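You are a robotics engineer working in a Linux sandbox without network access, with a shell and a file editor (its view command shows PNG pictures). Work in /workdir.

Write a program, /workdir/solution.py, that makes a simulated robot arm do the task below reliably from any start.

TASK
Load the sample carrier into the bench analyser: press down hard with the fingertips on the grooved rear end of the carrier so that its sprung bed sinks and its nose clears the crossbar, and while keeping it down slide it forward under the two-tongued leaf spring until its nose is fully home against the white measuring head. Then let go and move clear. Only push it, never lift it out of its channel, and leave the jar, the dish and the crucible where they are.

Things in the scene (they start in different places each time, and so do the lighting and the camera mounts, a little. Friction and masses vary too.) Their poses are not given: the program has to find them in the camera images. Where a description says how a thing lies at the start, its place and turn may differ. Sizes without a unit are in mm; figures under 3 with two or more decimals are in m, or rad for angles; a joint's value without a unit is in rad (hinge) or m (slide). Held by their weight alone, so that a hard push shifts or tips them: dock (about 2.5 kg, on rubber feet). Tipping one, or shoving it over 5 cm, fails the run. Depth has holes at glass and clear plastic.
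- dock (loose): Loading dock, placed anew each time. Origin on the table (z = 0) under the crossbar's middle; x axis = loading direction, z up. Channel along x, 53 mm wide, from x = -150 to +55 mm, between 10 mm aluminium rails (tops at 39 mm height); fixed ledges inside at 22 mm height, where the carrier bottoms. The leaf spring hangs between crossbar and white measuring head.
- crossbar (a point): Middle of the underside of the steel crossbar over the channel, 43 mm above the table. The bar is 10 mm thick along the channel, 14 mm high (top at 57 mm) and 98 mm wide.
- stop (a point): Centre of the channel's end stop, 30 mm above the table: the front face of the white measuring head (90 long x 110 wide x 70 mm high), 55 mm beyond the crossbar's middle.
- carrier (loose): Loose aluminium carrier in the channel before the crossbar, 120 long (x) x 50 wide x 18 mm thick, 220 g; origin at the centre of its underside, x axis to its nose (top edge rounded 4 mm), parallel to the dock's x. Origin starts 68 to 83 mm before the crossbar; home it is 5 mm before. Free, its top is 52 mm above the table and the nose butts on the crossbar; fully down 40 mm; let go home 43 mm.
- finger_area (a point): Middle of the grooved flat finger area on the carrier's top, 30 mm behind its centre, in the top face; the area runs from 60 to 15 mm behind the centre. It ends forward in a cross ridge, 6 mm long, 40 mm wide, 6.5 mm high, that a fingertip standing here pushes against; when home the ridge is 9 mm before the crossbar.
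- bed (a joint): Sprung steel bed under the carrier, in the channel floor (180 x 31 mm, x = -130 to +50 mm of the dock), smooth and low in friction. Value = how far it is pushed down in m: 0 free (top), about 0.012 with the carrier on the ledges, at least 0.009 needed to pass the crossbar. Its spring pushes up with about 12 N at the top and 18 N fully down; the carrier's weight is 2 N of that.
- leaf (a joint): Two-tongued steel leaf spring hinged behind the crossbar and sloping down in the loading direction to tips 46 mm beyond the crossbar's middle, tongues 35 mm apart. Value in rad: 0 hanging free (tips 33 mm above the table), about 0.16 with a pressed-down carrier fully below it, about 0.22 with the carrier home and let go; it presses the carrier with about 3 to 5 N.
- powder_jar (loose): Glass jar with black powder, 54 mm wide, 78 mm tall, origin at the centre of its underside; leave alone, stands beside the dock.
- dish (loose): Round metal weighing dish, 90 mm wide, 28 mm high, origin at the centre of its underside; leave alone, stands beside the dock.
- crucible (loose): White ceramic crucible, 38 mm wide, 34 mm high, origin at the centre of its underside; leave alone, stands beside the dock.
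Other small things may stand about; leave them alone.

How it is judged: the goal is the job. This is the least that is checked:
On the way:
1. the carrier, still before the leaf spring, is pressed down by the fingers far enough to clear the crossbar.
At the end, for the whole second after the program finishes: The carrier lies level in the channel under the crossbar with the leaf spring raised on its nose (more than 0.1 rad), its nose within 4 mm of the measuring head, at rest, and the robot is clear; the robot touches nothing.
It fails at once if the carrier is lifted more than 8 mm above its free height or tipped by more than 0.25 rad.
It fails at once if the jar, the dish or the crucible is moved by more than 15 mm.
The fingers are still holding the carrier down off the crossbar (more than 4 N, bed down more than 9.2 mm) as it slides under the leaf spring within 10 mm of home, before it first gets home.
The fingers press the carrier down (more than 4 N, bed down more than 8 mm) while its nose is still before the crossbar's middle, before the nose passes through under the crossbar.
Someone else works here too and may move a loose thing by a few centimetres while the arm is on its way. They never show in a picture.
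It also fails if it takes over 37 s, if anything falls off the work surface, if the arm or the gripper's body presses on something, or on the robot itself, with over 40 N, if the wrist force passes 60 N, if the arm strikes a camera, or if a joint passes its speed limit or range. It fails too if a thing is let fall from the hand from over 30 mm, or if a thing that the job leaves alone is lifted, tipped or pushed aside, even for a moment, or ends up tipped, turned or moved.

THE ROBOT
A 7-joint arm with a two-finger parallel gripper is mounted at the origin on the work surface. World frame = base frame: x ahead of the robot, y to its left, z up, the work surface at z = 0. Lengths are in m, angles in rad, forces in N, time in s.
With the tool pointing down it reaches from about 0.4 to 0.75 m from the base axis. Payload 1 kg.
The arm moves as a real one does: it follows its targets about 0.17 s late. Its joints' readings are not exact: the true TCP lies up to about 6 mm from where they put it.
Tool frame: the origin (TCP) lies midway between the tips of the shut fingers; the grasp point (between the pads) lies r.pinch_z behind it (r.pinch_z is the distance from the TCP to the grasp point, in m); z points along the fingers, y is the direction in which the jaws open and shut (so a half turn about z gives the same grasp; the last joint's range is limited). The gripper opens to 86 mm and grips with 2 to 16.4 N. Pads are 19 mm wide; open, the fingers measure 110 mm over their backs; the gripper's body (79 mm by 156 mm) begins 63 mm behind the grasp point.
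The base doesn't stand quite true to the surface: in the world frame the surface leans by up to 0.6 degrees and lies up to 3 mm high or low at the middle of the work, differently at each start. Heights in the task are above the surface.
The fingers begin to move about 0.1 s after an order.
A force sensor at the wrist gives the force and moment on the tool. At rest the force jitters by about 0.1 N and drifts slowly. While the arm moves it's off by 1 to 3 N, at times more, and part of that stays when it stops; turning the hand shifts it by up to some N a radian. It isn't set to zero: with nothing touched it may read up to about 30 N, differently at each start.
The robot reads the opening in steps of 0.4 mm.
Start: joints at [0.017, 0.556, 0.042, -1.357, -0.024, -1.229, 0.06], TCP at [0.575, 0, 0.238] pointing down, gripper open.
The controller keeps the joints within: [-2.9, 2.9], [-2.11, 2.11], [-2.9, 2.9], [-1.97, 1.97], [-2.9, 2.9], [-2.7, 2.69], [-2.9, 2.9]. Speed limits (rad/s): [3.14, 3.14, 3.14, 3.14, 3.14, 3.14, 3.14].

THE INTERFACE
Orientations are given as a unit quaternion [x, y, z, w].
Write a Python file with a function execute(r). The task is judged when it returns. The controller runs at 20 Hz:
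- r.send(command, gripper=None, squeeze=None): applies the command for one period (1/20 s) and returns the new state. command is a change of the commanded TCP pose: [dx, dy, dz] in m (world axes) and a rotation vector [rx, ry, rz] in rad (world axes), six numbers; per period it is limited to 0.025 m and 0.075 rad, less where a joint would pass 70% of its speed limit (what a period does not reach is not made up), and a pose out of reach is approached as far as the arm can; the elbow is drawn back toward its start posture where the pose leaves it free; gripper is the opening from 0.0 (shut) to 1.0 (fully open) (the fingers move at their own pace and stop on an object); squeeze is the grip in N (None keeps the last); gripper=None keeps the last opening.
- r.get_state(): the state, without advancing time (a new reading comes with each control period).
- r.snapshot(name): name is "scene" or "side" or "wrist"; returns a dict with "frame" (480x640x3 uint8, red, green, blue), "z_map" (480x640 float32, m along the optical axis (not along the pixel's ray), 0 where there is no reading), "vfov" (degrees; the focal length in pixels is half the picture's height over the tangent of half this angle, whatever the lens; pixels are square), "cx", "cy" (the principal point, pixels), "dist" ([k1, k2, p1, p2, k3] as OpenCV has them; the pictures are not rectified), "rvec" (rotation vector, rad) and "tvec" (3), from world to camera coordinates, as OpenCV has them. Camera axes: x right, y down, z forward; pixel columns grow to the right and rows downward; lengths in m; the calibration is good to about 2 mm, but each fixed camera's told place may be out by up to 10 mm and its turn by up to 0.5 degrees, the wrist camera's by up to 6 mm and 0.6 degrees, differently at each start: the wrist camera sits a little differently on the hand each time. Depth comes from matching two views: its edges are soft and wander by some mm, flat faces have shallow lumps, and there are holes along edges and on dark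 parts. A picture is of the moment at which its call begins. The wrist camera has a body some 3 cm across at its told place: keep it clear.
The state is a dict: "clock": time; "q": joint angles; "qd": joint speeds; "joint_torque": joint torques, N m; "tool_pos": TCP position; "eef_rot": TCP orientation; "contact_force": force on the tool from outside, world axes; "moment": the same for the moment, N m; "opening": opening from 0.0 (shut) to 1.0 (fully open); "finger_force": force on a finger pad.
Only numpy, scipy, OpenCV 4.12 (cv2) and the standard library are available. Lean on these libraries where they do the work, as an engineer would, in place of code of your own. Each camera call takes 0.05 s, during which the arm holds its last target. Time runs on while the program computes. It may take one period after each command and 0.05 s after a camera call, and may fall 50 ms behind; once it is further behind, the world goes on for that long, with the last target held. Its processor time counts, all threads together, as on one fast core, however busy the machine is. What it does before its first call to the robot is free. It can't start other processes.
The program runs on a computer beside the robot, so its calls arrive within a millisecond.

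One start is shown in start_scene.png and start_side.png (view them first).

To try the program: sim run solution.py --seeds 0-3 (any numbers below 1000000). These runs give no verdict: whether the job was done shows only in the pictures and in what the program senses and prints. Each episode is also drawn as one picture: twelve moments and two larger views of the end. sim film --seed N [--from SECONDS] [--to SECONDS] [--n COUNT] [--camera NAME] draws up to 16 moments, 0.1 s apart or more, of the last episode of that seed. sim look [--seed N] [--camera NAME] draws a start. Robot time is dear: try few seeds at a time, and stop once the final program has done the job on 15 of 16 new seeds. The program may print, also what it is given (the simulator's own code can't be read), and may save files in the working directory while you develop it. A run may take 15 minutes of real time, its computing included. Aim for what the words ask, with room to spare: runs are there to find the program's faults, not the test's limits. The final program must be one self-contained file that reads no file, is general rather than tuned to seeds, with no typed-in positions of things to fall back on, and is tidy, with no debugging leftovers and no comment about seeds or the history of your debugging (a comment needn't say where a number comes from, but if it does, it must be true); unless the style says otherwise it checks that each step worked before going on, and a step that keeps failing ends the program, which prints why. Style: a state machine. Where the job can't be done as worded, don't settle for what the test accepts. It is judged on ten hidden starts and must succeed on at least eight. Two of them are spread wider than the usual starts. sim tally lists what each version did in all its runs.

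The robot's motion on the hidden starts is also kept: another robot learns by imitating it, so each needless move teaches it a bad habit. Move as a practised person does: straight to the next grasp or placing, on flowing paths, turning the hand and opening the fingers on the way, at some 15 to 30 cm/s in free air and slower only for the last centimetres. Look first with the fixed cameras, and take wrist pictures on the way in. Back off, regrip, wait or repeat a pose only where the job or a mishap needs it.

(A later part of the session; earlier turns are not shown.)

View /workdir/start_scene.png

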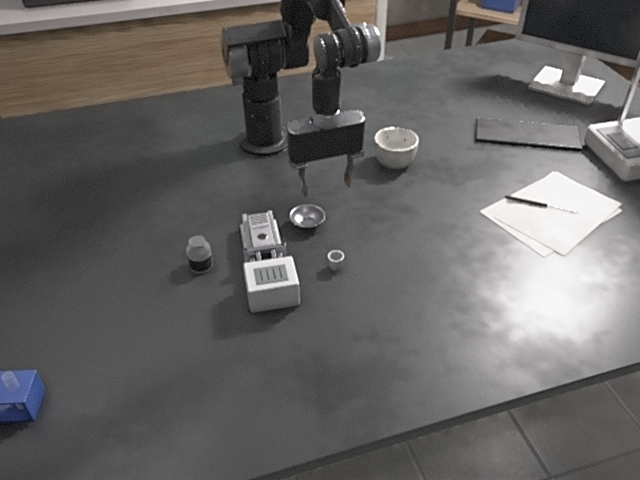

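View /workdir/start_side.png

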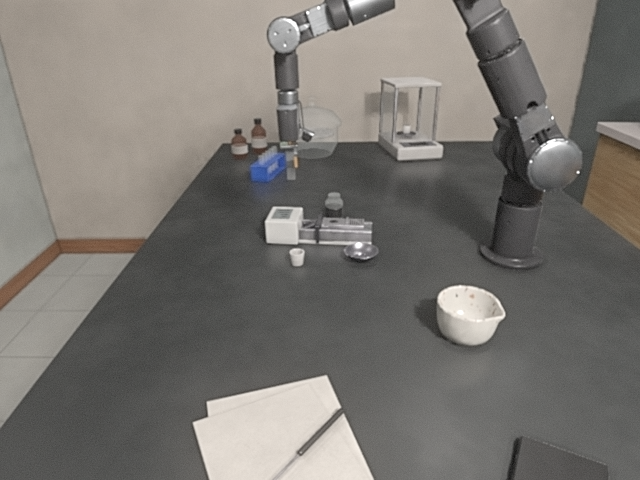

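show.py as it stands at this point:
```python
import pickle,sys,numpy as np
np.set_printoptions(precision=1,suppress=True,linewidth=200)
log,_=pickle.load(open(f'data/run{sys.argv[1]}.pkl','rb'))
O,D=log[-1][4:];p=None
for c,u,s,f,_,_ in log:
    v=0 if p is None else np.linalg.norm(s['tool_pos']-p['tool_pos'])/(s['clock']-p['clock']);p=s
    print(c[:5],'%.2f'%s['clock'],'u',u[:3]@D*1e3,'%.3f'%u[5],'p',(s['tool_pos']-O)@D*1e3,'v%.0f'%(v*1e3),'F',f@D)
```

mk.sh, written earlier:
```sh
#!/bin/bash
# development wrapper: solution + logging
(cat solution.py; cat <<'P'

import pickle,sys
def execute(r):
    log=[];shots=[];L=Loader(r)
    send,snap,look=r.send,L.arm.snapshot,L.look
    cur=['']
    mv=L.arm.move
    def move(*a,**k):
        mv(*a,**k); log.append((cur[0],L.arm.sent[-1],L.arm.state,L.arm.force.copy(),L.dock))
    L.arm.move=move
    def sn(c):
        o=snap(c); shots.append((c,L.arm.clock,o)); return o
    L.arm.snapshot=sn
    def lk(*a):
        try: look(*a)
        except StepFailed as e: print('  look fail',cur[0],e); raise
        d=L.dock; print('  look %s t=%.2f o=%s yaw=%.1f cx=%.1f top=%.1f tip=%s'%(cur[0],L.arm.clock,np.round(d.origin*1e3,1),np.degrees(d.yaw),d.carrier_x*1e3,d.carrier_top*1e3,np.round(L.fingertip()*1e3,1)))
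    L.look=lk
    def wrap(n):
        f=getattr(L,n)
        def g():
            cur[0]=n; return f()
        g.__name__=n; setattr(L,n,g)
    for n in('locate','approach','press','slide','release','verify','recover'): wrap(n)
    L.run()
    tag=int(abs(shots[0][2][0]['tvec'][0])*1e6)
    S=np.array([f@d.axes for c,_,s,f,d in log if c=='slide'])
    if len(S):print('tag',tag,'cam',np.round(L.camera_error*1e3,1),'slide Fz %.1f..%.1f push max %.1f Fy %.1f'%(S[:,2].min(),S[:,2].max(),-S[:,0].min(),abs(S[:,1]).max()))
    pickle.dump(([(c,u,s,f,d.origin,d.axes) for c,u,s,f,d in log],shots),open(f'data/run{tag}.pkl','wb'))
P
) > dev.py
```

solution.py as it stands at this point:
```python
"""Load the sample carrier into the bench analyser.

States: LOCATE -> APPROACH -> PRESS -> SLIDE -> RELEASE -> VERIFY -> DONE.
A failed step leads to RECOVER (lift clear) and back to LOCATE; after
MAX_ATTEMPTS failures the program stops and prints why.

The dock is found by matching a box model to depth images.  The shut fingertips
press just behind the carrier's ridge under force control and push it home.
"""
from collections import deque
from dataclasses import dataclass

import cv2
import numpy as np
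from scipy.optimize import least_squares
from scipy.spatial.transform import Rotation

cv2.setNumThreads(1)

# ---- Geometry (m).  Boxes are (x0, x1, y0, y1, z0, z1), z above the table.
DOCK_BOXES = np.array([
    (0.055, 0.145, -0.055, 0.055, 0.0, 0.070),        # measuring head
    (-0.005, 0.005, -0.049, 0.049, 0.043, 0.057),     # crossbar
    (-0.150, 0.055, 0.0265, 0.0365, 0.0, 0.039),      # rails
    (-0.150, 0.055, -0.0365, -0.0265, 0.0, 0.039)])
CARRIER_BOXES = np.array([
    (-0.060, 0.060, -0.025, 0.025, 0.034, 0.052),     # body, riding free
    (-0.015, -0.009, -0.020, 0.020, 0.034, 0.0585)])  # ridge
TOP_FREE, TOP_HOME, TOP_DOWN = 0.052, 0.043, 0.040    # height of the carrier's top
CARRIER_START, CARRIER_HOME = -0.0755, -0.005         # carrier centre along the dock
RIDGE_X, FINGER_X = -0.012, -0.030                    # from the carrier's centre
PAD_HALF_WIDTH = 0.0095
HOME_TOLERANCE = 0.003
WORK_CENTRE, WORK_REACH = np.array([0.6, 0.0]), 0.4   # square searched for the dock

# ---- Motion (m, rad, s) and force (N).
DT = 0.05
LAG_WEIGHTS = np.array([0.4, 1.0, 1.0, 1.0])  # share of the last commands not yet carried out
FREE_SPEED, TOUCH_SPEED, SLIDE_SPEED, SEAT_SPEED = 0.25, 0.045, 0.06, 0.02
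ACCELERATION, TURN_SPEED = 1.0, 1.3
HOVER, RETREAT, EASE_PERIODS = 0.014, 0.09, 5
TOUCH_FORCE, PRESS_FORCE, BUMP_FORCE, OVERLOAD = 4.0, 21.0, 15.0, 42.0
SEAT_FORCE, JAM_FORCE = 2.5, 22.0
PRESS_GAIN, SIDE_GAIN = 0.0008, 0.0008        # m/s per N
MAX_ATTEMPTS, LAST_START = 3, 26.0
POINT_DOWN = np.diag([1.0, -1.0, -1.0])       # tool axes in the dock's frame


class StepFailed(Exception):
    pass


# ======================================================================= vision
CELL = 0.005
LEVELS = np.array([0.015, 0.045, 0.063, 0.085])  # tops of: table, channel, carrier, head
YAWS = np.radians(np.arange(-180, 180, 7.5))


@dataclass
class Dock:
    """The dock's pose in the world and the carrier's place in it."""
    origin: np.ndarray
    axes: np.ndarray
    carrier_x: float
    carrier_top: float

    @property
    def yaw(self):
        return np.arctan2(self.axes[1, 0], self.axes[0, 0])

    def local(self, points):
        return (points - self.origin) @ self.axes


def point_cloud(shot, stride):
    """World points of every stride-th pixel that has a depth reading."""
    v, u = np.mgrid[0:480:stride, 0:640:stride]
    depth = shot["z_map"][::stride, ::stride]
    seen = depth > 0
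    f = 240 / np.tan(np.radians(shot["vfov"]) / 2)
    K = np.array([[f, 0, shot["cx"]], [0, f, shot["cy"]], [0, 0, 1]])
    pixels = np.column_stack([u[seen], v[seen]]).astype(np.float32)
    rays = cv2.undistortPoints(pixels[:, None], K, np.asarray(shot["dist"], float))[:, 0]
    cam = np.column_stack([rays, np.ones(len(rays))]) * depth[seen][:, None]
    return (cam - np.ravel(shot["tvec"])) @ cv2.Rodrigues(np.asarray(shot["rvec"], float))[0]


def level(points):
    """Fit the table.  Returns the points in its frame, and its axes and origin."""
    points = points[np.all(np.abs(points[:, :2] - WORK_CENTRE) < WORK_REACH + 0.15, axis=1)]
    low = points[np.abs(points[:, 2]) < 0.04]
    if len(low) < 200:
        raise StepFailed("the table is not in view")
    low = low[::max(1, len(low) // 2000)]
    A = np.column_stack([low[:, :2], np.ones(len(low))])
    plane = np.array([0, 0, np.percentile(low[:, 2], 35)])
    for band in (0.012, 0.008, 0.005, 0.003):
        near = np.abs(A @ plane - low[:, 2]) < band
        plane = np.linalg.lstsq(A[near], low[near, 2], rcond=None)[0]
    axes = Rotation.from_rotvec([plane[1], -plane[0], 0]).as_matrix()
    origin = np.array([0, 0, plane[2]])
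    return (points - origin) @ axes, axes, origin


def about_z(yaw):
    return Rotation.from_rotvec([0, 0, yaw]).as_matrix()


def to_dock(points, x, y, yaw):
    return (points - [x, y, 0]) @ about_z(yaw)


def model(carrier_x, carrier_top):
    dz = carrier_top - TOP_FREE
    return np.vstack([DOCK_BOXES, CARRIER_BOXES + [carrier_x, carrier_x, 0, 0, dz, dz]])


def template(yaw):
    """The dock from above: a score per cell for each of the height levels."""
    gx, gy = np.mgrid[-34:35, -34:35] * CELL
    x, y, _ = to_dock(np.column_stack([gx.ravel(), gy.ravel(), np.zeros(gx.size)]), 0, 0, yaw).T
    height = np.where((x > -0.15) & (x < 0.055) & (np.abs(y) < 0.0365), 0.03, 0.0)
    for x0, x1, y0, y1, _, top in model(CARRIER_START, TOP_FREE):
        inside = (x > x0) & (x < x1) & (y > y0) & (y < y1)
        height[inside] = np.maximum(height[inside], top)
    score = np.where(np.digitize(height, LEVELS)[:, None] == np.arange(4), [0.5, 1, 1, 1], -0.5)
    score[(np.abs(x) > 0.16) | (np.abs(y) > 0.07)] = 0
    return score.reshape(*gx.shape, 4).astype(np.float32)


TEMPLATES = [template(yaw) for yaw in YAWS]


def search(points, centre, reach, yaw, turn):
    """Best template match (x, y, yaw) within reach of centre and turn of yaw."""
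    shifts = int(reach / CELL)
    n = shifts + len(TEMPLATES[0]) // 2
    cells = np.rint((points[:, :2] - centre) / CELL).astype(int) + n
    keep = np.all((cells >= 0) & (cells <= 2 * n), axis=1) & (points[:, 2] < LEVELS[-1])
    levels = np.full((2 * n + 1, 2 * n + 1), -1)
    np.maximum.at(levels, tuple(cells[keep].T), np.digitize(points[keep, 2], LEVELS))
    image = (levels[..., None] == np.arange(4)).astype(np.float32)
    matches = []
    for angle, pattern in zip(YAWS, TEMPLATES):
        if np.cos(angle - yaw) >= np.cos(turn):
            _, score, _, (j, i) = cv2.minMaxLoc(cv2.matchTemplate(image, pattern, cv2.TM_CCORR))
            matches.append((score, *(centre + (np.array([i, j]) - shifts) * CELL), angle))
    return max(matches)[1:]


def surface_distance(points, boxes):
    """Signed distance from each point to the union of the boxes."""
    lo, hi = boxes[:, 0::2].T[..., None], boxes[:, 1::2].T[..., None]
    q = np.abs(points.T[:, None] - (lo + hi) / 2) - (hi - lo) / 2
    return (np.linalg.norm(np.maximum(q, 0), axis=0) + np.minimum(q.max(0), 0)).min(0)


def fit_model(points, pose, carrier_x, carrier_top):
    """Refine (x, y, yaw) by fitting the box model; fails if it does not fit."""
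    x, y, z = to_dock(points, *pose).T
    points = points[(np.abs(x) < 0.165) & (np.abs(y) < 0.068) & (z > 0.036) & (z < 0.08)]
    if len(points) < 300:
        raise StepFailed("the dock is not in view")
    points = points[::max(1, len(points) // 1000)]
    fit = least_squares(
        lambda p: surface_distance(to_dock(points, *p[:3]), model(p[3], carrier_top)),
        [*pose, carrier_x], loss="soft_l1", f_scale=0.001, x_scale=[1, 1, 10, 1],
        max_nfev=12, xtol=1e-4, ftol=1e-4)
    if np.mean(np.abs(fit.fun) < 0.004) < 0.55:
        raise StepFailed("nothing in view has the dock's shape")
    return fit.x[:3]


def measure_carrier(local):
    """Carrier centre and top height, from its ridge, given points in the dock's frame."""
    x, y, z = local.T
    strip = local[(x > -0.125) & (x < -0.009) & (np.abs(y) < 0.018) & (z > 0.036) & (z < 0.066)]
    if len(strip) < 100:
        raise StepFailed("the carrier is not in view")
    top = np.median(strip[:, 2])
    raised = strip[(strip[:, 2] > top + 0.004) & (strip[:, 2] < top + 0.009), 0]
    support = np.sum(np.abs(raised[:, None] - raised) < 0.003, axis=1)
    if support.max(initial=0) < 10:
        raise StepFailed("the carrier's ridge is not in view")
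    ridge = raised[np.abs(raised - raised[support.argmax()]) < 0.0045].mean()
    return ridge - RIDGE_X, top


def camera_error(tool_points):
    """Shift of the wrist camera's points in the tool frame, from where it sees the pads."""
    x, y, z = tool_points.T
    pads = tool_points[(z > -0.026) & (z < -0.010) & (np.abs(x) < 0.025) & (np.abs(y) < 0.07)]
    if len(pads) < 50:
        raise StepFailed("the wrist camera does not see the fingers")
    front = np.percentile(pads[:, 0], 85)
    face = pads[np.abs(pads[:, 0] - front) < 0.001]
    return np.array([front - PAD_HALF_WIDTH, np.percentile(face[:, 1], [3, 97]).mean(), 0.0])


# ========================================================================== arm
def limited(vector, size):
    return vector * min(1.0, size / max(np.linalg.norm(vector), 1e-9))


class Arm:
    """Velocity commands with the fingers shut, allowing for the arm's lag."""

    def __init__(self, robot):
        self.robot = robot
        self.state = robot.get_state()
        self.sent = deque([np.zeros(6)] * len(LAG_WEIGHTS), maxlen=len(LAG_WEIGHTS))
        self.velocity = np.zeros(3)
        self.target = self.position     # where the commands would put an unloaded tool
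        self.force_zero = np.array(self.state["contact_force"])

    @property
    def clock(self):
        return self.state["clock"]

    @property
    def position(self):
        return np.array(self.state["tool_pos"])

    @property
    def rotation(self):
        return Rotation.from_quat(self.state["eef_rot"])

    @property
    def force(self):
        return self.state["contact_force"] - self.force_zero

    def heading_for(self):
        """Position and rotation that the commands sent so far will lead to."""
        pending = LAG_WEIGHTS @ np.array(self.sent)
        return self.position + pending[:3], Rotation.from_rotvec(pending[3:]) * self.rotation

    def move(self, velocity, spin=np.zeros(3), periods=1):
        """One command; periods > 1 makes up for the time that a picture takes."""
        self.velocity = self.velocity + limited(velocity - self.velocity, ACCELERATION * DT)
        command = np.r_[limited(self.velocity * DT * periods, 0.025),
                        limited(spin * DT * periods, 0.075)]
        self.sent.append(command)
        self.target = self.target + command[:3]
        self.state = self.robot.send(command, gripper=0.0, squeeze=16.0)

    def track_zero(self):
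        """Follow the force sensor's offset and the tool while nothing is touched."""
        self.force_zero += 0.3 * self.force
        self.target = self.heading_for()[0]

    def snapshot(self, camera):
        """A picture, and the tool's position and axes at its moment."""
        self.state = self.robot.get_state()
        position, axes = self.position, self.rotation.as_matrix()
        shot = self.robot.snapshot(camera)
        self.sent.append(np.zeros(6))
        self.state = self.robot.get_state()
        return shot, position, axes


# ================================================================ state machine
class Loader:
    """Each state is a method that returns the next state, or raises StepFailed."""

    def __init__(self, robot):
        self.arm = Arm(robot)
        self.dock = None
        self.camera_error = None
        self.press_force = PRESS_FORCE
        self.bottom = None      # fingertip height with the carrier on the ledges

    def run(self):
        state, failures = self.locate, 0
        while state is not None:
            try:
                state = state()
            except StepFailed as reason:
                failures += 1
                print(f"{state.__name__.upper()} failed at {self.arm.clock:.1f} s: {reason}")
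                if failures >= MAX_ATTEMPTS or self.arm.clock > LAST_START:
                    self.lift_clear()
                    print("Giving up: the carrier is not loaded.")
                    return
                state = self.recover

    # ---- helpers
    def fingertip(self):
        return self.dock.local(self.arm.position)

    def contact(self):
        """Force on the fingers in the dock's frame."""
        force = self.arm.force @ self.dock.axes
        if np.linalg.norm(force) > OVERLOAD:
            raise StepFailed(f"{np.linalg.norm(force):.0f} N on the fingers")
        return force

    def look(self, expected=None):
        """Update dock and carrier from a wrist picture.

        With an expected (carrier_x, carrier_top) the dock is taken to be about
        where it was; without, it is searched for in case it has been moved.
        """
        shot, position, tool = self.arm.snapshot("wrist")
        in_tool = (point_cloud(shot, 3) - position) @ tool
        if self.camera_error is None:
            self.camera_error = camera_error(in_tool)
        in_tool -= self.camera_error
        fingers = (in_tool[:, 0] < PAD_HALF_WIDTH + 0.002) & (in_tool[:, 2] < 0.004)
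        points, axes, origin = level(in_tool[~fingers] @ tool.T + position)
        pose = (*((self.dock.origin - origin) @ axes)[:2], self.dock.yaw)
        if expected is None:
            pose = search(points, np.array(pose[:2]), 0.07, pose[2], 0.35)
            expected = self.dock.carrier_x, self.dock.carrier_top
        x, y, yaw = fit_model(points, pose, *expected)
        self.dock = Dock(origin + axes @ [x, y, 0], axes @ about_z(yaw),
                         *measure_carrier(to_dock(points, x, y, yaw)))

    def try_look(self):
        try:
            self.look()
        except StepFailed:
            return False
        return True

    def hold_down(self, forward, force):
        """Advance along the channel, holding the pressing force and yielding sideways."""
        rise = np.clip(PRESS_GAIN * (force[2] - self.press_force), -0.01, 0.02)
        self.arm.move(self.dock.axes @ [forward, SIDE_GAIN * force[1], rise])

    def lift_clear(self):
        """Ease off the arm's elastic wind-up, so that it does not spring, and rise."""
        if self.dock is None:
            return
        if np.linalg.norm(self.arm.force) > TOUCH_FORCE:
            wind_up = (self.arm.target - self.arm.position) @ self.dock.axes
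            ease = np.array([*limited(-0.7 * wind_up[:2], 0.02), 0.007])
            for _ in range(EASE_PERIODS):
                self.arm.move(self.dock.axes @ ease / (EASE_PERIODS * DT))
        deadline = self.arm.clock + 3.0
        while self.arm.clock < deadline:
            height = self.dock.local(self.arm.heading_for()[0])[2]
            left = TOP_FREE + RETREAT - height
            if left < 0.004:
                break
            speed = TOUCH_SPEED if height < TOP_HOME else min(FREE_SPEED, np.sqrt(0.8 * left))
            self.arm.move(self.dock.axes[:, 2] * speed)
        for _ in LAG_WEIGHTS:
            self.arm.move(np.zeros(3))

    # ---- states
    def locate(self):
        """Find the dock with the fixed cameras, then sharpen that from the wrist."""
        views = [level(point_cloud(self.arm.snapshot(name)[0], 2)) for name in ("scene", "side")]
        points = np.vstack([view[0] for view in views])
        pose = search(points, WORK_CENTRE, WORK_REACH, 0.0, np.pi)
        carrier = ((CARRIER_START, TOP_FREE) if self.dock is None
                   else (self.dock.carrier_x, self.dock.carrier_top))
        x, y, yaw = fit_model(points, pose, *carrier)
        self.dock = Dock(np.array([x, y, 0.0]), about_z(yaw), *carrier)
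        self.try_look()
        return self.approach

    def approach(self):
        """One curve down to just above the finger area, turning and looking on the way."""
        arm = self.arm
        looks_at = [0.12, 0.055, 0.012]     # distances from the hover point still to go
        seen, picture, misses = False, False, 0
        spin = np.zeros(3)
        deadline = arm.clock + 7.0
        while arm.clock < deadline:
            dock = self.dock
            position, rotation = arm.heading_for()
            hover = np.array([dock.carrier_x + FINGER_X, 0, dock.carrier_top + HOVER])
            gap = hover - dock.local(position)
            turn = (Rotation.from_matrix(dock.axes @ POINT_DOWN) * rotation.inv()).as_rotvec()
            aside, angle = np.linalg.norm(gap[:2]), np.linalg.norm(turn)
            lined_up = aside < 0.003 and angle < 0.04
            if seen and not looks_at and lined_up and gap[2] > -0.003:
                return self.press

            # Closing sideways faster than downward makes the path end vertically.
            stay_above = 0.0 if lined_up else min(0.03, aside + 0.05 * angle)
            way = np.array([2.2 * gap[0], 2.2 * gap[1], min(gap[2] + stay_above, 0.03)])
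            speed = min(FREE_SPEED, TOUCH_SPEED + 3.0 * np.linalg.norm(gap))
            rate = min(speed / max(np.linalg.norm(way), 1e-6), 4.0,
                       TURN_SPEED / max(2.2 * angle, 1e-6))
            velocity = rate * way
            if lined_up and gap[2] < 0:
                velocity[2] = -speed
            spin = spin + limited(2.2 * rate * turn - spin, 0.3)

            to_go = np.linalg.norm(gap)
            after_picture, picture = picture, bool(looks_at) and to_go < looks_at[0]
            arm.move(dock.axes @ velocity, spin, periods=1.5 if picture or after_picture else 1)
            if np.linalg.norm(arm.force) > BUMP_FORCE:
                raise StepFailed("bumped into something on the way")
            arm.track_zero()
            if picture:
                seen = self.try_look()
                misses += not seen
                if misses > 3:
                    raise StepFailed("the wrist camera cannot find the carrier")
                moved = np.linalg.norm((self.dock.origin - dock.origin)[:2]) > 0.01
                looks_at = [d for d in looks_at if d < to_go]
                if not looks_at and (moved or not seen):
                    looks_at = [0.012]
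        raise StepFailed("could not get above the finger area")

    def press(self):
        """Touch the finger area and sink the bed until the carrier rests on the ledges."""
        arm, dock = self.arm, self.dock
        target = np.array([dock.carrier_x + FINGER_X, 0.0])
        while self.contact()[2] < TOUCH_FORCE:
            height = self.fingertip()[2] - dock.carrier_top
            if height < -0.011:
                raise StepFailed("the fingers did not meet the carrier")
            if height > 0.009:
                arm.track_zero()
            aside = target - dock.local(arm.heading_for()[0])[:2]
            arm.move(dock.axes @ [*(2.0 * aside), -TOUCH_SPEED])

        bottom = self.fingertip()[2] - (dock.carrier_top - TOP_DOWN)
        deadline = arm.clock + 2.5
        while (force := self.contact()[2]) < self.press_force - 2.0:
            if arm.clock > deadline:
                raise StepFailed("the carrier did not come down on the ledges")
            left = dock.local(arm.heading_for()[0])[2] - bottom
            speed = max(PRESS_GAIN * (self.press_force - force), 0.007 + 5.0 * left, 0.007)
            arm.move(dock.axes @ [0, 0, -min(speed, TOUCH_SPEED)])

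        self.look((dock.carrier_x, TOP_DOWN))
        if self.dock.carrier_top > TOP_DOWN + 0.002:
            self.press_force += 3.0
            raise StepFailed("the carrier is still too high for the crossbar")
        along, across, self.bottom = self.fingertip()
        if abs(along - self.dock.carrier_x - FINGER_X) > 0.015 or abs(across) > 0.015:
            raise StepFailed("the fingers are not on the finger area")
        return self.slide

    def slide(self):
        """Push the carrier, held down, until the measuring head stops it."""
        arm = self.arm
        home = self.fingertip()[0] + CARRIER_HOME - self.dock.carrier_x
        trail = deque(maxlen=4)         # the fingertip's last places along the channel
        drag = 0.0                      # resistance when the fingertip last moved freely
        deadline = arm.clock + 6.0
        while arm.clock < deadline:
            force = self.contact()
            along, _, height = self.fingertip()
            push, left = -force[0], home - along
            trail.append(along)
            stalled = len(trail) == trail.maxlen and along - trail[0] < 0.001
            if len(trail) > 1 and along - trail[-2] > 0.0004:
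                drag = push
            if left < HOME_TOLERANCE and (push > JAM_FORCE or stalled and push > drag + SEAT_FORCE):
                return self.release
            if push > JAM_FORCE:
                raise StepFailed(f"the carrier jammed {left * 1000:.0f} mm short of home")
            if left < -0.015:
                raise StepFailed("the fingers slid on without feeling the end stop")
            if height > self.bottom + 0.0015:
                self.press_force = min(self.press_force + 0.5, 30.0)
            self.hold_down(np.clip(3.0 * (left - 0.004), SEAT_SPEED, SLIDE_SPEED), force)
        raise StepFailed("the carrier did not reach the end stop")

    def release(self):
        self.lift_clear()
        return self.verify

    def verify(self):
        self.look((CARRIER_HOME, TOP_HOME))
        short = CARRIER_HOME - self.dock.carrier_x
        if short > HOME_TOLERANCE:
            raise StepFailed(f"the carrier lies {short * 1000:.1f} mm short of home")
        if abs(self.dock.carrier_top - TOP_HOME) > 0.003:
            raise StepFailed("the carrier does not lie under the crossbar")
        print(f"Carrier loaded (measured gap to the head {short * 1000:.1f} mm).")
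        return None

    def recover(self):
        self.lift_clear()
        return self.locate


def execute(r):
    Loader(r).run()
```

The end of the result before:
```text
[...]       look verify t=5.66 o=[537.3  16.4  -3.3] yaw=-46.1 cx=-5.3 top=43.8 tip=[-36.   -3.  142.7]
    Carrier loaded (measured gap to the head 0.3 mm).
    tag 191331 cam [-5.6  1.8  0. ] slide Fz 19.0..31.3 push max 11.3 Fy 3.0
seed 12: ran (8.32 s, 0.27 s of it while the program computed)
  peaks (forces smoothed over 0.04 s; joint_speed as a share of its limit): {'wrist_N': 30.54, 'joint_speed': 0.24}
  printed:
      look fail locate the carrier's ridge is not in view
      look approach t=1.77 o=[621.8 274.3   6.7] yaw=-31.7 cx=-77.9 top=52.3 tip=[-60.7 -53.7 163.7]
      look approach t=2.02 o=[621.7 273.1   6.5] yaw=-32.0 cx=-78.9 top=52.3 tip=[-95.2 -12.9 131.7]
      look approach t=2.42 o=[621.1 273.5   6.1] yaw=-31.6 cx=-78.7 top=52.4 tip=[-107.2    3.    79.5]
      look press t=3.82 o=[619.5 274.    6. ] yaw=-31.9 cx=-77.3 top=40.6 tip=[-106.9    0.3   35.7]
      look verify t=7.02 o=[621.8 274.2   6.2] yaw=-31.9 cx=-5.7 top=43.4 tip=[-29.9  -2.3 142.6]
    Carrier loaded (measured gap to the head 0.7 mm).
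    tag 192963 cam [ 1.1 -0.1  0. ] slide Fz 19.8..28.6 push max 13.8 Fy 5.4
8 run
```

```bash
cd /workdir; python3 - <<'E'
import pickle,glob,numpy as np
np.set_printoptions(precision=2,suppress=True,linewidth=200)
for f in sorted(glob.glob('data/run*.pkl')):
    log,sh=pickle.load(open(f,'rb'))
    q=np.array([l[2]['q'] for l in log]);p=np.array([l[2]['tool_pos'] for l in log]);r=np.hypot(p[:,0],p[:,1])
    i=q[:,3].argmin();O=log[-1][4]
    R=np.array([l[3]@l[5] for l in log if l[0]=='release'])
    k=R[:,2]>1.5
    print(f[8:14],'dock r %.3f'%np.hypot(*O[:2]),'r %.3f..%.3f'%(r.min(),r.max()),'at q4min r %.3f z %.3f'%(r[i],p[i,2]),q[i],'rel maxFx(back) %.1f minFz %.1f'%(R[:10][k[:10],0].max(),R[:,2].min()))
E
python3 show.py 192963 | sed -n '28,75p'
```

```text
191331 dock r 0.538 r 0.468..0.572 at q4min r 0.469 z 0.038 [ 0.38  0.7  -0.16 -1.85  0.16 -0.61  0.94] rel maxFx(back) -2.3 minFz -1.4
192963 dock r 0.677 r 0.571..0.663 at q4min r 0.573 z 0.218 [ 0.24  0.57  0.01 -1.4  -0.01 -1.17  0.47] rel maxFx(back) -3.3 minFz -2.6
193931 dock r 0.546 r 0.450..0.572 at q4min r 0.450 z 0.055 [ 0.17  0.61 -0.04 -1.94  0.03 -0.6  -0.37] rel maxFx(back) -3.0 minFz -1.3
201686 dock r 0.564 r 0.454..0.572 at q4min r 0.454 z 0.038 [-0.04  0.65 -0.07 -1.93  0.09 -0.56 -0.31] rel maxFx(back) -2.8 minFz -1.2
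204041 dock r 0.549 r 0.465..0.572 at q4min r 0.466 z 0.042 [ 0.56  0.66 -0.07 -1.89  0.09 -0.59  0.8 ] rel maxFx(back) -1.5 minFz -2.2
208919 dock r 0.663 r 0.571..0.633 at q4min r 0.572 z 0.040 [-0.04  0.81 -0.07 -1.54  0.07 -0.79  0.58] rel maxFx(back) -2.4 minFz -2.9
216682 dock r 0.653 r 0.571..0.638 at q4min r 0.581 z 0.044 [ 0.08  0.82 -0.07 -1.51  0.08 -0.8   0.81] rel maxFx(back) -8.7 minFz -4.3
219885 dock r 0.661 r 0.563..0.640 at q4min r 0.598 z 0.045 [ 0.59  0.82 -0.   -1.48  0.01 -0.83  1.05] rel maxFx(back) -4.5 minFz -2.0
219989 dock r 0.638 r 0.562..0.613 at q4min r 0.564 z 0.044 [ 0.21  0.8  -0.08 -1.56  0.08 -0.78  0.82] rel maxFx(back) -3.0 minFz -1.2
224091 dock r 0.606 r 0.508..0.572 at q4min r 0.509 z 0.044 [ 0.1   0.71 -0.05 -1.75  0.05 -0.68  0.25] rel maxFx(back) -3.8 minFz -1.2
232144 dock r 0.547 r 0.473..0.572 at q4min r 0.473 z 0.043 [-0.31  0.66 -0.03 -1.89  0.02 -0.6  -0.81] rel maxFx(back) -3.4 minFz -1.6
232538 dock r 0.560 r 0.468..0.576 at q4min r 0.468 z 0.059 [ 0.07  0.61  0.06 -1.9  -0.05 -0.65 -0.6 ] rel maxFx(back) -2.5 minFz -2.1
242347 dock r 0.596 r 0.501..0.572 at q4min r 0.501 z 0.043 [ 0.03  0.72 -0.11 -1.76  0.12 -0.67  0.45] rel maxFx(back) -2.1 minFz -1.9
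appro 1.87 u [-6.3  6.6 -8.5] -0.021 p [-74.8 -34.6 153. ] v239 F [-0.4 -0.1  0.2]
appro 1.92 u [-4.6  5.6 -9.3] -0.015 p [-80.3 -26.9 147.4] v221 F [-0.3  0.7 -0.1]
appro 1.97 u [ -4.7   5.4 -14. ] -0.005 p [-86.6 -19.3 140.4] v243 F [-0.5  1.1  0.9]
appro 2.07 u [ -2.8   2.3 -13. ] -0.013 p [-100.    -6.3  122.2] v261 F [ 0.5  1.6 -0.5]
appro 2.12 u [-0.7  0.4 -6.8] -0.007 p [-104.4   -2.6  113.8] v202 F [-0.8 -0.1 -1.7]
appro 2.17 u [ 0.6 -0.3 -4.8] -0.003 p [-105.1    2.3  107.1] v166 F [ 1.   0.8 -0.2]
appro 2.22 u [ 0.5 -1.6 -2.6] 0.002 p [-105.6    5.   100.5] v144 F [ 0.7  0.6 -0.4]
appro 2.27 u [-0.2 -1.6 -2.2] 0.001 p [-106.9    5.1   93.7] v138 F [-0.4 -0.  -0.3]
appro 2.32 u [-0.2 -0.5 -4.4] -0.001 p [-107.5    4.5   88. ] v116 F [-0.1 -1.3 -0.5]
appro 2.37 u [ 0.2  0.1 -5.8] -0.001 p [-106.9    3.5   83.5] v93 F [ 0.3 -1.1 -0.3]
press 2.47 u [-0.1 -0.2 -2.3] 0.000 p [-105.7    2.2   75. ] v87 F [ 0.3 -0.2  0.2]
press 2.52 u [-0.1 -0.2 -2.3] 0.000 p [-106.7    1.6   71. ] v82 F [ 0.1 -0.7  0.4]
press 2.57 u [-0.  -0.1 -2.3] 0.000 p [-107.2    1.5   68.1] v58 F [-0.8  0.3  0.2]
press 2.62 u [ 0.  -0.1 -2.2] 0.000 p [-106.7    1.5   65.9] v46 F [-1.2  0.5  0.6]
press 2.67 u [-0.  -0.1 -2.3] 0.000 p [-106.3    1.    63.6] v48 F [0.3 0.3 0.1]
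press 2.72 u [-0.1 -0.1 -2.3] 0.000 p [-106.4    0.8   61.1] v49 F [ 0.2  0.2 -0.1]
press 2.77 u [-0.1 -0.1 -2.3] 0.000 p [-106.8    0.6   58.7] v50 F [-0.1 -0.4 -0.2]
press 2.82 u [-0.  -0.  -2.3] 0.000 p [-106.8    0.4   56.4] v46 F [-0.2  0.1 -0.2]
press 2.87 u [-0.  -0.  -2.3] 0.000 p [-106.1   -0.    54.2] v47 F [-0.2  0.2 -0.4]
press 2.92 u [-0.1  0.  -2.3] 0.000 p [-105.9   -0.2   51.9] v45 F [0.3 0.1 0. ]
press 2.97 u [-0.1  0.  -2.3] 0.000 p [-106.5    0.1   49.5] v50 F [ 0.4 -0.3 -0.3]
press 3.02 u [-0.  -0.  -2.3] 0.000 p [-107.     0.3   47.4] v43 F [-0.1 -1.   6.5]
press 3.07 u [ 0.  -0.  -1.5] 0.000 p [-107.     0.3   47.1] v6 F [-1.6 -2.5  9.2]
press 3.12 u [ 0.  -0.  -1.6] 0.000 p [-107.     0.3   45.7] v28 F [-1.9 -2.7 10.2]
press 3.17 u [ 0.  -0.  -1.4] 0.000 p [-107.     0.3   43.5] v43 F [-1.7 -2.8 10.3]
press 3.22 u [ 0.  -0.  -1.1] 0.000 p [-107.     0.3   42. ] v31 F [-2.3 -2.8 11. ]
press 3.27 u [ 0.  -0.  -0.9] 0.000 p [-107.     0.3   40.7] v25 F [-2.2 -2.8 11.8]
press 3.32 u [ 0.  -0.  -0.7] 0.000 p [-107.     0.3   39.5] v24 F [-2.4 -2.9 12.6]
press 3.37 u [ 0.  -0.  -0.6] 0.000 p [-107.     0.3   38.4] v21 F [-2.7 -3.2 12.9]
press 3.42 u [ 0.  -0.  -0.5] 0.000 p [-107.     0.3   37.6] v17 F [-2.4 -3.  13.3]
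press 3.47 u [ 0.  -0.  -0.4] 0.000 p [-107.     0.3   36.9] v14 F [-2.9 -3.4 13.7]
press 3.52 u [ 0.  -0.  -0.3] 0.000 p [-107.     0.3   36.3] v12 F [-3.2 -3.4 14. ]
press 3.57 u [ 0.  -0.  -0.3] 0.000 p [-107.     0.2   35.8] v9 F [-3.3 -3.2 16. ]
press 3.62 u [ 0.  -0.  -0.3] 0.000 p [-107.     0.3   35.8] v1 F [-3.5 -3.5 16.3]
press 3.67 u [ 0.  -0.  -0.3] 0.000 p [-106.9    0.3   35.8] v1 F [-3.7 -4.  17.8]
press 3.72 u [ 0.  -0.  -0.3] 0.000 p [-107.     0.3   35.7] v1 F [-4.1 -4.3 18.9]
press 3.77 u [ 0.  -0.  -0.3] 0.000 p [-106.9    0.3   35.8] v1 F [-4.2 -4.7 20. ]
slide 3.87 u [ 2.5 -0.2 -0.1] 0.000 p [-106.9    0.3   35.7] v0 F [-4.7 -5.  21.6]
slide 3.92 u [ 3.  -0.2  0. ] 0.000 p [-106.9    0.3   35.7] v1 F [-5.3 -5.2 22.9]
slide 3.97 u [ 3.  -0.2  0.1] 0.000 p [-106.9    0.3   35.7] v1 F [-6.6 -5.4 25.5]
slide 4.02 u [ 3.  -0.2  0.2] 0.000 p [-106.4    0.9   35.6] v16 F [-7.6 -3.9 27.5]
slide 4.07 u [ 3.  -0.2  0.3] 0.000 p [-105.4    1.5   35.6] v23 F [-8.7 -3.  27.1]
slide 4.12 u [ 3.  -0.1  0.2] 0.000 p [-104.4    1.7   35.6] v20 F [-10.   -3.9  28.3]
slide 4.17 u [ 3.  -0.2  0.3] 0.000 p [-103.2    1.7   35.6] v23 F [-11.3  -4.2  28.6]
slide 4.22 u [ 3.  -0.2  0.3] 0.000 p [-101.2    1.7   35.6] v40 F [-11.3  -3.9  27.9]
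slide 4.27 u [ 3.  -0.2  0.3] 0.000 p [-98.    1.7  35.6] v64 F [-10.8  -3.3  26.4]
slide 4.32 u [ 3.  -0.1  0.2] 0.000 p [-94.2   1.7  35.7] v77 F [-9.7 -2.2 24.2]
slide 4.37 u [ 3.  -0.1  0.1] 0.000 p [-90.3   1.7  35.7] v77 F [-8.5 -2.  23.2]
```

```bash
cd /workdir; python3 - <<'E'
s=open('solution.py').read()
def rep(a,b):
    global s
    assert s.count(a)==1,a
    s=s.replace(a,b)
rep("""POINT_DOWN =""","""NEAREST_UPRIGHT, HAND_LENGTH = 0.455, 0.28    # nearer the base the elbow meets its limit
POINT_DOWN =""")
rep("""        return (points - self.origin) @ self.axes
""",'''        return (points - self.origin) @ self.axes

    def tool_rotation(self):
        """Fingers down; close to the base the hand leans forward to stay within reach."""
        spot = (self.origin + self.axes[:, 0] * (self.carrier_x + FINGER_X))[:2]
        radius = np.linalg.norm(spot)
        outward = max(0.5, self.axes[:2, 0] @ spot / radius)
        lean = np.clip((NEAREST_UPRIGHT - radius) / (HAND_LENGTH * outward), 0.0, 0.3)
        return Rotation.from_matrix(
            self.axes @ Rotation.from_rotvec([0, lean, 0]).as_matrix() @ POINT_DOWN)
''')
rep("(Rotation.from_matrix(dock.axes @ POINT_DOWN) * rotation.inv())","(dock.tool_rotation() * rotation.inv())")
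rep("drag = 0.0                      # resistance when the fingertip last moved freely","drag = JAM_FORCE / 2            # resistance when the fingertip last moved freely")
rep("""        self.lift_clear()
        return self.locate
""",'''        """Lift clear, look again and take the job up from where it stands."""
        self.lift_clear()
        if self.dock is None or not self.try_look():
            return self.locate
        if CARRIER_HOME - self.dock.carrier_x < HOME_TOLERANCE:
            return self.verify
        return self.approach
''')
rep("""A failed step leads to RECOVER (lift clear) and back to LOCATE; after
MAX_ATTEMPTS""","""A failed step leads to RECOVER (lift clear, look again, retry); after
MAX_ATTEMPTS""")
open('solution.py','w').write(s)
E
bash mk.sh
sed 's/^NEAREST_UPRIGHT, HAND_LENGTH = 0.455/NEAREST_UPRIGHT, HAND_LENGTH = 0.52/' dev.py > f_lean.py
# belief displaced by 3-4 cm until the last approach picture (as if the dock were moved late)
python3 - <<'E'
s=open('dev.py').read()
a=s.replace("        d=L.dock; print(","        cur.append(0)\n        if len(cur)<=4: L.dock=Dock(L.dock.origin+[.025,-.03,0],L.dock.axes@about_z(.15),L.dock.carrier_x,L.dock.carrier_top)\n        d=L.dock; print(")
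open('f_moved.py','w').write(a)
b=s.replace("            if left < -0.015:","            if left < 0.012 and not hasattr(self,'x'):\n                self.x=1; raise StepFailed('injected')\n            if left < -0.015:")
open('f_short.py','w').write(b)
E
for f in lean moved short; do echo == $f; sim run f_$f.py --seeds 8 ; cp data/run193931.pkl data/run$f.pkl; done; python3 show.py moved | sed -n 12,55p; python3 -c "
import pickle,numpy as np
print(min(l[2]['q'][3] for l in pickle.load(open('data/runlean.pkl','rb'))[0]))"
```

```text
== lean
seed 8: ran (7.16 s, 0.41 s of it while the program computed)
  peaks (forces smoothed over 0.04 s; joint_speed as a share of its limit): {'wrist_N': 26.1, 'joint_speed': 0.18}
  printed:
      look locate t=0.46 o=[539.4  84.4   1.5] yaw=27.5 cx=-70.6 top=52.5 tip=[-10.4 -90.3 233.4]
      look approach t=1.11 o=[539.8  84.    1.7] yaw=27.3 cx=-70.3 top=52.5 tip=[-65.8 -34.6 184.8]
      look approach t=1.46 o=[541.   84.6   2.1] yaw=27.1 cx=-71.4 top=52.5 tip=[-92.9  -4.  130.2]
      look approach t=1.76 o=[540.7  85.2   2.3] yaw=27.2 cx=-71.7 top=52.5 tip=[-100.8   -0.1   83.8]
      look press t=2.86 o=[540.2  85.2   2.4] yaw=27.2 cx=-70.9 top=40.5 tip=[-103.6   -1.7   40.1]
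      look verify t=5.81 o=[539.4  84.4   2. ] yaw=27.7 cx=-4.6 top=43.7 tip=[-36.   -0.5 141.3]
    Carrier loaded (measured gap to the head -0.4 mm).
    tag 193931 cam [-2.5 -2.1  0. ] slide Fz 19.7..25.8 push max 10.4 Fy 3.5
seed 8 drawn, picture: /workdir/pics/film_24_8.png
1 run
== moved
seed 8: ran (7.66 s, 0.36 s of it while the program computed)
  peaks (forces smoothed over 0.04 s; joint_speed as a share of its limit): {'wrist_N': 32.62, 'joint_speed': 0.35}
  printed:
      look locate t=0.46 o=[564.4  54.4   1.5] yaw=36.1 cx=-70.6 top=52.5 tip=[-26.3 -48.7 233.6]
      look approach t=1.01 o=[564.3  54.4   1.7] yaw=36.1 cx=-70.2 top=52.5 tip=[-69.  -21.4 187.9]
      look approach t=1.26 o=[563.8  54.5   2. ] yaw=36.1 cx=-70.0 top=52.5 tip=[-91.8  -6.2 140.3]
      look approach t=1.61 o=[539.9  86.    2.3] yaw=28.0 cx=-71.7 top=52.5 tip=[-92.  -52.9  83.2]
      look approach t=2.11 o=[540.   85.4   2.6] yaw=27.8 cx=-71.7 top=52.5 tip=[-100.2  -17.    67.3]
      look press t=3.46 o=[539.2  84.7   2.8] yaw=27.6 cx=-71.0 top=40.5 tip=[-100.8   -0.8   38.2]
      look verify t=6.31 o=[540.1  82.7   2.5] yaw=27.5 cx=-5.2 top=43.8 tip=[-31.8   2.4 142.9]
    Carrier loaded (measured gap to the head 0.2 mm).
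    tag 193931 cam [-2.5 -2.1  0. ] slide Fz 17.7..32.4 push max 11.8 Fy 3.9
seed 8 drawn, picture: /workdir/pics/film_25_8.png
1 run
== short
seed 8: ran (6.66 s, 0.31 s of it while the program computed)
  peaks (forces smoothed over 0.04 s; joint_speed as a share of its limit): {'wrist_N': 32.1, 'joint_speed': 0.26}
  printed:
      look locate t=0.46 o=[539.4  84.4   1.5] yaw=27.5 cx=-70.6 top=52.5 tip=[-10.4 -90.3 233.4]
      look approach t=1.11 o=[538.9  84.4   2. ] yaw=27.4 cx=-69.9 top=52.5 tip=[-65.  -34.9 184.4]
      look approach t=1.41 o=[539.   84.8   2.6] yaw=28.0 cx=-70.5 top=52.5 tip=[-91.1  -2.6 130.9]
      look approach t=1.71 o=[540.1  84.7   2.7] yaw=27.2 cx=-71.7 top=52.5 tip=[-100.9   -0.3   84.8]
      look press t=2.81 o=[539.1  84.8   2.8] yaw=27.5 cx=-70.8 top=40.5 tip=[-102.7   -0.    38.2]
    SLIDE failed at 4.1 s: injected
      look recover t=5.31 o=[539.5  84.1   2.4] yaw=27.5 cx=-7.8 top=43.6 tip=[-43.4   1.9 142.3]
      look verify t=5.36 o=[539.9  83.5   2.4] yaw=27.7 cx=-7.9 top=43.7 tip=[-43.4   2.7 143.1]
    Carrier loaded (measured gap to the head 2.9 mm).
    tag 193931 cam [-2.5 -2.1  0. ] slide Fz 19.1..31.7 push max 11.2 Fy 3.8
seed 8 drawn, picture: /workdir/pics/film_26_8.png
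1 run
appro 1.11 u [ -2.8   1.4 -12.1] 0.022 p [-70.4 -63.5 168. ] v210 F [-1.   0.6  0.7]
appro 1.16 u [ -2.8   1.4 -11.6] 0.024 p [-74.6 -61.5 158.7] v207 F [ 1.7  0.  -0.7]
appro 1.21 u [ -2.2   1.1 -14.5] 0.014 p [-79.4 -59.3 149.5] v213 F [-0.3 -0.2  0.8]
appro 1.31 u [ -1.9   1.2 -11.7] 0.007 p [-85.4 -56.  128. ] v225 F [ 0.7 -0.4 -0.9]
appro 1.36 u [-0.2  0.1 -7. ] 0.003 p [-88.3 -54.8 118.8] v194 F [-0.2 -0.8  0.1]
appro 1.41 u [ 0.1  0.1 -6.6] 0.003 p [-88.5 -54.3 110.7] v162 F [-1.5 -0.2  0.1]
appro 1.46 u [-0.2  0.  -5.2] -0.001 p [-88.7 -53.2 102.4] v168 F [-0.9 -0.3 -0.1]
appro 1.51 u [-0.6 -0.1 -4.3] -0.002 p [-89.5 -52.2  94.7] v155 F [-0.3 -0.1  0.1]
appro 1.56 u [-0.5 -0.4 -5.7] -0.003 p [-90.1 -52.2  88.3] v129 F [0.5 0.4 0.4]
appro 1.66 u [-0.9  2.8 -3.9] -0.025 p [-91.2 -53.1  77.2] v112 F [-0.2  0.1 -0.4]
appro 1.71 u [-0.8  3.9 -1.2] -0.022 p [-92.4 -53.5  72.6] v96 F [-0.  -0.2  0.1]
appro 1.76 u [-1.   5.9  0.3] -0.018 p [-93.5 -53.   68.8] v78 F [ 0.4 -0.6 -0.5]
appro 1.81 u [-0.9  7.5  2.2] -0.013 p [-94.6 -50.1  65.8] v86 F [ 0.1 -0.5  0.4]
appro 1.86 u [-0.6  6.4  2.8] -0.011 p [-95.8 -45.3  64.1] v105 F [-0.2  0.4 -0.9]
appro 1.91 u [-0.4  5.4  2.4] -0.012 p [-96.6 -39.5  63.9] v118 F [-0.2 -0.4  0.3]
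appro 1.96 u [-0.4  4.7  1.8] -0.012 p [-97.1 -33.2  63.4] v126 F [ 1.2  0.2 -0. ]
appro 2.01 u [-0.5  4.2  1.5] -0.012 p [-98.6 -26.9  63.5] v130 F [-0.4  1.2 -0.7]
appro 2.06 u [-0.2  5.6  1.8] -0.014 p [-99.2 -21.8  65.2] v109 F [-0.4  0.1  0.1]
appro 2.16 u [-0.5  3.5  0.4] -0.009 p [-99.5 -12.3  68.6] v100 F [ 0.1 -0.1  0.2]
appro 2.21 u [-0.2  1.2 -2. ] -0.003 p [-99.5  -8.8  70. ] v76 F [0.2 0.4 0.7]
press 2.26 u [-0.   0.2 -2.3] 0.000 p [-99.6  -6.6  71. ] v48 F [ 0.3 -0.4  0.1]
press 2.31 u [-0.   0.2 -2.3] 0.000 p [-99.8  -4.8  71. ] v36 F [-0.3 -0.3  0.7]
press 2.36 u [-0.   0.2 -2.3] 0.000 p [-99.9  -3.4  70.3] v31 F [ 0.2 -0.1 -0.5]
press 2.41 u [-0.1  0.2 -2.3] 0.000 p [-99.8  -2.9  70.1] v12 F [-0.4  0.1 -0.1]
press 2.46 u [-0.1  0.2 -2.3] 0.000 p [-99.   -3.1  70. ] v17 F [ 0.  -0.2  0.3]
press 2.51 u [-0.2  0.2 -2.3] 0.000 p [-98.6  -2.9  68.1] v38 F [ 0.4 -0.4 -0.1]
press 2.56 u [-0.2  0.2 -2.3] 0.000 p [-99.3  -2.3  65.3] v59 F [-0.3  0.2 -0.2]
press 2.61 u [-0.1  0.1 -2.3] 0.000 p [-100.    -1.8   62.6] v58 F [-0.7 -0.3 -0.2]
press 2.66 u [-0.   0.1 -2.3] 0.000 p [-100.2   -1.6   59.9] v54 F [-0.1 -0.  -0.3]
press 2.71 u [-0.   0.1 -2.3] 0.000 p [-100.4   -1.3   57.3] v52 F [-0.2  0.1  0.1]
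press 2.76 u [-0.   0.1 -2.2] 0.000 p [-100.6   -1.1   54.8] v51 F [-0.7  0.4  0. ]
press 2.81 u [ 0.   0.1 -2.2] 0.000 p [-100.8   -0.9   52.3] v50 F [ 0.1 -0.4 -0.1]
press 2.86 u [ 0.   0.  -2.2] 0.000 p [-100.8   -0.8   50. ] v46 F [-0.8  0.2  8.1]
press 2.91 u [ 0.   0.  -1.6] 0.000 p [-100.8   -0.9   49. ] v21 F [-1.9  2.  10.2]
press 2.96 u [ 0.   0.  -1.5] 0.000 p [-100.8   -0.8   47.1] v37 F [-2.   1.3 10.8]
press 3.01 u [ 0.   0.  -1.2] 0.000 p [-100.9   -0.8   45.1] v41 F [-2.1  1.6 11.7]
press 3.06 u [ 0.  0. -1.] 0.000 p [-100.8   -0.8   43.6] v29 F [-2.8  1.7 12.7]
press 3.11 u [ 0.   0.  -0.8] 0.000 p [-100.8   -0.8   42.3] v27 F [-2.5  1.5 13.5]
press 3.16 u [ 0.   0.  -0.6] 0.000 p [-100.8   -0.8   41.1] v24 F [-1.9  2.3 13.7]
press 3.21 u [ 0.   0.  -0.5] 0.000 p [-100.9   -0.8   40.1] v19 F [-2.   2.4 14.5]
press 3.26 u [ 0.   0.  -0.4] 0.000 p [-100.9   -0.8   39.3] v16 F [-2.2  2.1 14.5]
press 3.31 u [ 0.   0.  -0.3] 0.000 p [-100.9   -0.8   38.6] v14 F [-2.4  2.2 14.9]
press 3.36 u [ 0.   0.  -0.3] 0.000 p [-100.9   -0.8   38.3] v6 F [-2.7  2.6 17.4]
press 3.41 u [ 0.   0.  -0.3] 0.000 p [-100.8   -0.8   38.3] v1 F [-3.   2.9 20.4]
-1.7450778699057512
```

```bash
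cd /workdir; python3 - <<'E'
s=open('solution.py').read()
def rep(a,b):
    global s
    assert s.count(a)==1,a
    s=s.replace(a,b)
rep("HOME_TOLERANCE = 0.003","HOME_TOLERANCE = 0.002                                # largest gap accepted at the head\nSTOP_WINDOW = 0.003                                   # how early the stop may be felt")
rep("""            if left < HOME_TOLERANCE and (push > JAM_FORCE or stalled and push > drag + SEAT_FORCE):
""","""            blocked = push > JAM_FORCE or (stalled and push > drag + SEAT_FORCE)
            if blocked and left < STOP_WINDOW:
""")
open('solution.py','w').write(s)
E
bash mk.sh; python3 - <<'E'
s=open('dev.py').read()
for n,v in(('a',0.012),('b',0.035)):
    open(f'f_short{n}.py','w').write(s.replace("            if left < -0.015:",f"            if left < {v} and not hasattr(self,'x'):\n                self.x=1; raise StepFailed('injected')\n            if left < -0.015:"))
E
sim run f_shorta.py --seeds 8; sim run f_shortb.py --seeds 8
```

```text
seed 8: ran (11.81 s, 0.31 s of it while the program computed)
  peaks (forces smoothed over 0.04 s; joint_speed as a share of its limit): {'wrist_N': 32.71, 'joint_speed': 0.26}
  printed:
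      look locate t=0.46 o=[539.4  84.4   1.5] yaw=27.5 cx=-70.6 top=52.5 tip=[-10.4 -90.3 233.4]
      look approach t=1.11 o=[538.9  84.4   2. ] yaw=27.4 cx=-69.9 top=52.5 tip=[-65.  -34.9 184.4]
      look approach t=1.41 o=[539.   84.8   2.6] yaw=28.0 cx=-70.5 top=52.5 tip=[-91.1  -2.6 130.9]
      look approach t=1.71 o=[540.1  84.7   2.7] yaw=27.2 cx=-71.7 top=52.5 tip=[-100.9   -0.3   84.8]
      look press t=2.81 o=[539.1  84.8   2.8] yaw=27.5 cx=-70.8 top=40.5 tip=[-102.7   -0.    38.2]
    SLIDE failed at 4.1 s: injected
      look recover t=5.31 o=[539.5  84.1   2.4] yaw=27.5 cx=-7.8 top=43.6 tip=[-43.4   1.9 142.3]
      look approach t=5.41 o=[539.2  83.6   2.4] yaw=27.9 cx=-7.3 top=43.7 tip=[-42.3   2.5 143.4]
      look approach t=5.71 o=[538.9  84.4   2.5] yaw=27.3 cx=-7.9 top=43.7 tip=[-36.4  -1.5 121. ]
      look approach t=6.01 o=[539.1  83.6   2.5] yaw=27.1 cx=-7.7 top=43.7 tip=[-38.2  -0.6  75.6]
      look fail press the carrier's ridge is not in view
    PRESS failed at 6.7 s: the carrier's ridge is not in view
      look recover t=7.96 o=[539.5  83.7   2.4] yaw=26.9 cx=-8.1 top=43.7 tip=[-40.9   2.6 144.6]
      look approach t=8.06 o=[539.4  83.6   2.5] yaw=27.7 cx=-8.1 top=43.7 tip=[-40.5   2.9 145.8]
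      look approach t=8.36 o=[538.8  84.4   2.5] yaw=27.5 cx=-8.0 top=43.6 tip=[-35.9  -0.5 122.3]
      look approach t=8.66 o=[538.8  84.2   2.6] yaw=27.4 cx=-7.8 top=43.7 tip=[-38.2  -0.4  75.7]
      look fail press the carrier's ridge is not in view
    PRESS failed at 9.4 s: the carrier's ridge is not in view
    Giving up: the carrier is not loaded.
    tag 193931 cam [-2.5 -2.1  0. ] slide Fz 19.1..31.7 push max 11.2 Fy 3.8
seed 8 drawn, picture: /workdir/pics/film_27_8.png
1 run
seed 8: ran (9.76 s, 0.31 s of it while the program computed)
  peaks (forces smoothed over 0.04 s; joint_speed as a share of its limit): {'wrist_N': 40.94, 'joint_speed': 0.26}
  printed:
      look locate t=0.46 o=[539.4  84.4   1.5] yaw=27.5 cx=-70.6 top=52.5 tip=[-10.4 -90.3 233.4]
      look approach t=1.11 o=[538.9  84.4   2. ] yaw=27.4 cx=-69.9 top=52.5 tip=[-65.  -34.9 184.4]
      look approach t=1.41 o=[539.   84.8   2.6] yaw=28.0 cx=-70.5 top=52.5 tip=[-91.1  -2.6 130.9]
      look approach t=1.71 o=[540.1  84.7   2.7] yaw=27.2 cx=-71.7 top=52.5 tip=[-100.9   -0.3   84.8]
      look press t=2.81 o=[539.1  84.8   2.8] yaw=27.5 cx=-70.8 top=40.5 tip=[-102.7   -0.    38.2]
    SLIDE failed at 3.7 s: injected
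      look recover t=4.86 o=[539.3  84.9   2.5] yaw=27.7 cx=-29.3 top=43.6 tip=[-67.8   0.5 143.3]
      look approach t=4.96 o=[539.4  82.9   2.5] yaw=27.2 cx=-28.1 top=43.6 tip=[-66.4   1.4 144.4]
      look approach t=5.26 o=[538.9  83.8   2.6] yaw=27.5 cx=-28.6 top=43.5 tip=[-58.5  -1.5 121.6]
      look approach t=5.56 o=[539.   82.8   2.6] yaw=27.3 cx=-28.3 top=43.6 tip=[-58.8  -0.4  76. ]
      look press t=6.26 o=[538.6  83.    2.7] yaw=27.4 cx=-27.8 top=40.5 tip=[-59.4   0.9  38.1]
      look verify t=8.46 o=[539.7  83.4   2.5] yaw=27.4 cx=-5.3 top=43.6 tip=[-32.6   4.5 142.6]
    Carrier loaded (measured gap to the head 0.3 mm).
    tag 193931 cam [-2.5 -2.1  0. ] slide Fz 14.8..39.8 push max 13.5 Fy 6.9
seed 8 drawn, picture: /workdir/pics/film_28_8.png
1 run
```

```bash
cd /workdir; python3 - <<'E'
s=open('solution.py').read()
def rep(a,b):
    global s
    assert s.count(a)==1,a
    s=s.replace(a,b)
rep("""        target = np.array([dock.carrier_x + FINGER_X, 0.0])
""","""        target = np.array([dock.carrier_x + FINGER_X, 0.0])
        # On a retry the carrier may be under the crossbar, with little spring travel left.
        riding_free = dock.carrier_top > TOP_HOME + 0.004
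        touch_speed = TOUCH_SPEED if riding_free else SEAT_SPEED
""")
rep("[*(2.0 * aside), -TOUCH_SPEED]","[*(2.0 * aside), -touch_speed]")
rep("-min(speed, TOUCH_SPEED)","-min(speed, touch_speed)")
rep("""        self.look((dock.carrier_x, TOP_DOWN))
        if self.dock.carrier_top > TOP_DOWN + 0.002:
            self.press_force += 3.0
            raise StepFailed("the carrier is still too high for the crossbar")
""","""        if dock.carrier_x < CARRIER_HOME - 0.02:    # further in, the crossbar hides the ridge
            self.look((dock.carrier_x, TOP_DOWN))
            if self.dock.carrier_top > TOP_DOWN + 0.002:
                self.press_force += 3.0
                raise StepFailed("the carrier is still too high for the crossbar")
""")
open('solution.py','w').write(s)
E
bash mk.sh; python3 - <<'E'
s=open('dev.py').read()
for n,v in(('a',0.012),('b',0.035)):
    open(f'f_short{n}.py','w').write(s.replace("            if left < -0.015:",f"            if left < {v} and not hasattr(self,'x'):\n                self.x=1; raise StepFailed('injected')\n            if left < -0.015:"))
E
(sim run f_shorta.py --seeds 8; sim run f_shortb.py --seeds 8) | grep -v 'look app'
```

```text
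seed 8: ran (11.15 s, 0.7 s of it while the program computed)
  peaks (forces smoothed over 0.04 s; joint_speed as a share of its limit): {'wrist_N': 31.9, 'joint_speed': 0.26}
  printed:
      look locate t=0.63 o=[540.   84.7   1.5] yaw=27.4 cx=-71.2 top=52.5 tip=[-11.  -90.2 233.3]
      look press t=3.03 o=[539.1  85.    2.8] yaw=27.8 cx=-70.7 top=40.6 tip=[-102.5    0.4   38.2]
    SLIDE failed at 4.3 s: injected
      look recover t=5.53 o=[538.5  84.6   2.5] yaw=28.0 cx=-7.5 top=43.6 tip=[-42.3   1.6 142.4]
      look verify t=9.85 o=[539.5  84.1   2.5] yaw=27.5 cx=-5.6 top=43.8 tip=[-35.4   2.3 141.1]
    Carrier loaded (measured gap to the head 0.6 mm).
    tag 193931 cam [-2.5 -2.   0. ] slide Fz 19.1..31.2 push max 11.5 Fy 4.9
seed 8 drawn, picture: /workdir/pics/film_29_8.png
1 run
seed 8: ran (11.17 s, 0.88 s of it while the program computed)
  peaks (forces smoothed over 0.04 s; joint_speed as a share of its limit): {'wrist_N': 35.07, 'joint_speed': 0.26}
  printed:
      look locate t=0.63 o=[540.   84.7   1.5] yaw=27.4 cx=-71.2 top=52.5 tip=[-11.  -90.2 233.3]
      look press t=3.24 o=[539.2  84.8   2.8] yaw=27.3 cx=-70.9 top=40.6 tip=[-102.4   -0.6   38.2]
    SLIDE failed at 4.1 s: injected
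      look recover t=5.29 o=[539.7  84.4   2.5] yaw=27.7 cx=-29.5 top=43.5 tip=[-67.3   0.8 143.4]
      look press t=7.67 o=[538.1  84.2   2.7] yaw=27.6 cx=-27.7 top=40.6 tip=[-58.    0.2  38.2]
      look verify t=9.88 o=[539.4  83.7   2.5] yaw=26.7 cx=-5.4 top=43.8 tip=[-31.2   3.5 142.7]
    Carrier loaded (measured gap to the head 0.4 mm).
    tag 193931 cam [-2.5 -2.   0. ] slide Fz 16.1..33.9 push max 13.4 Fy 5.1
seed 8 drawn, picture: /workdir/pics/film_30_8.png
1 run
```

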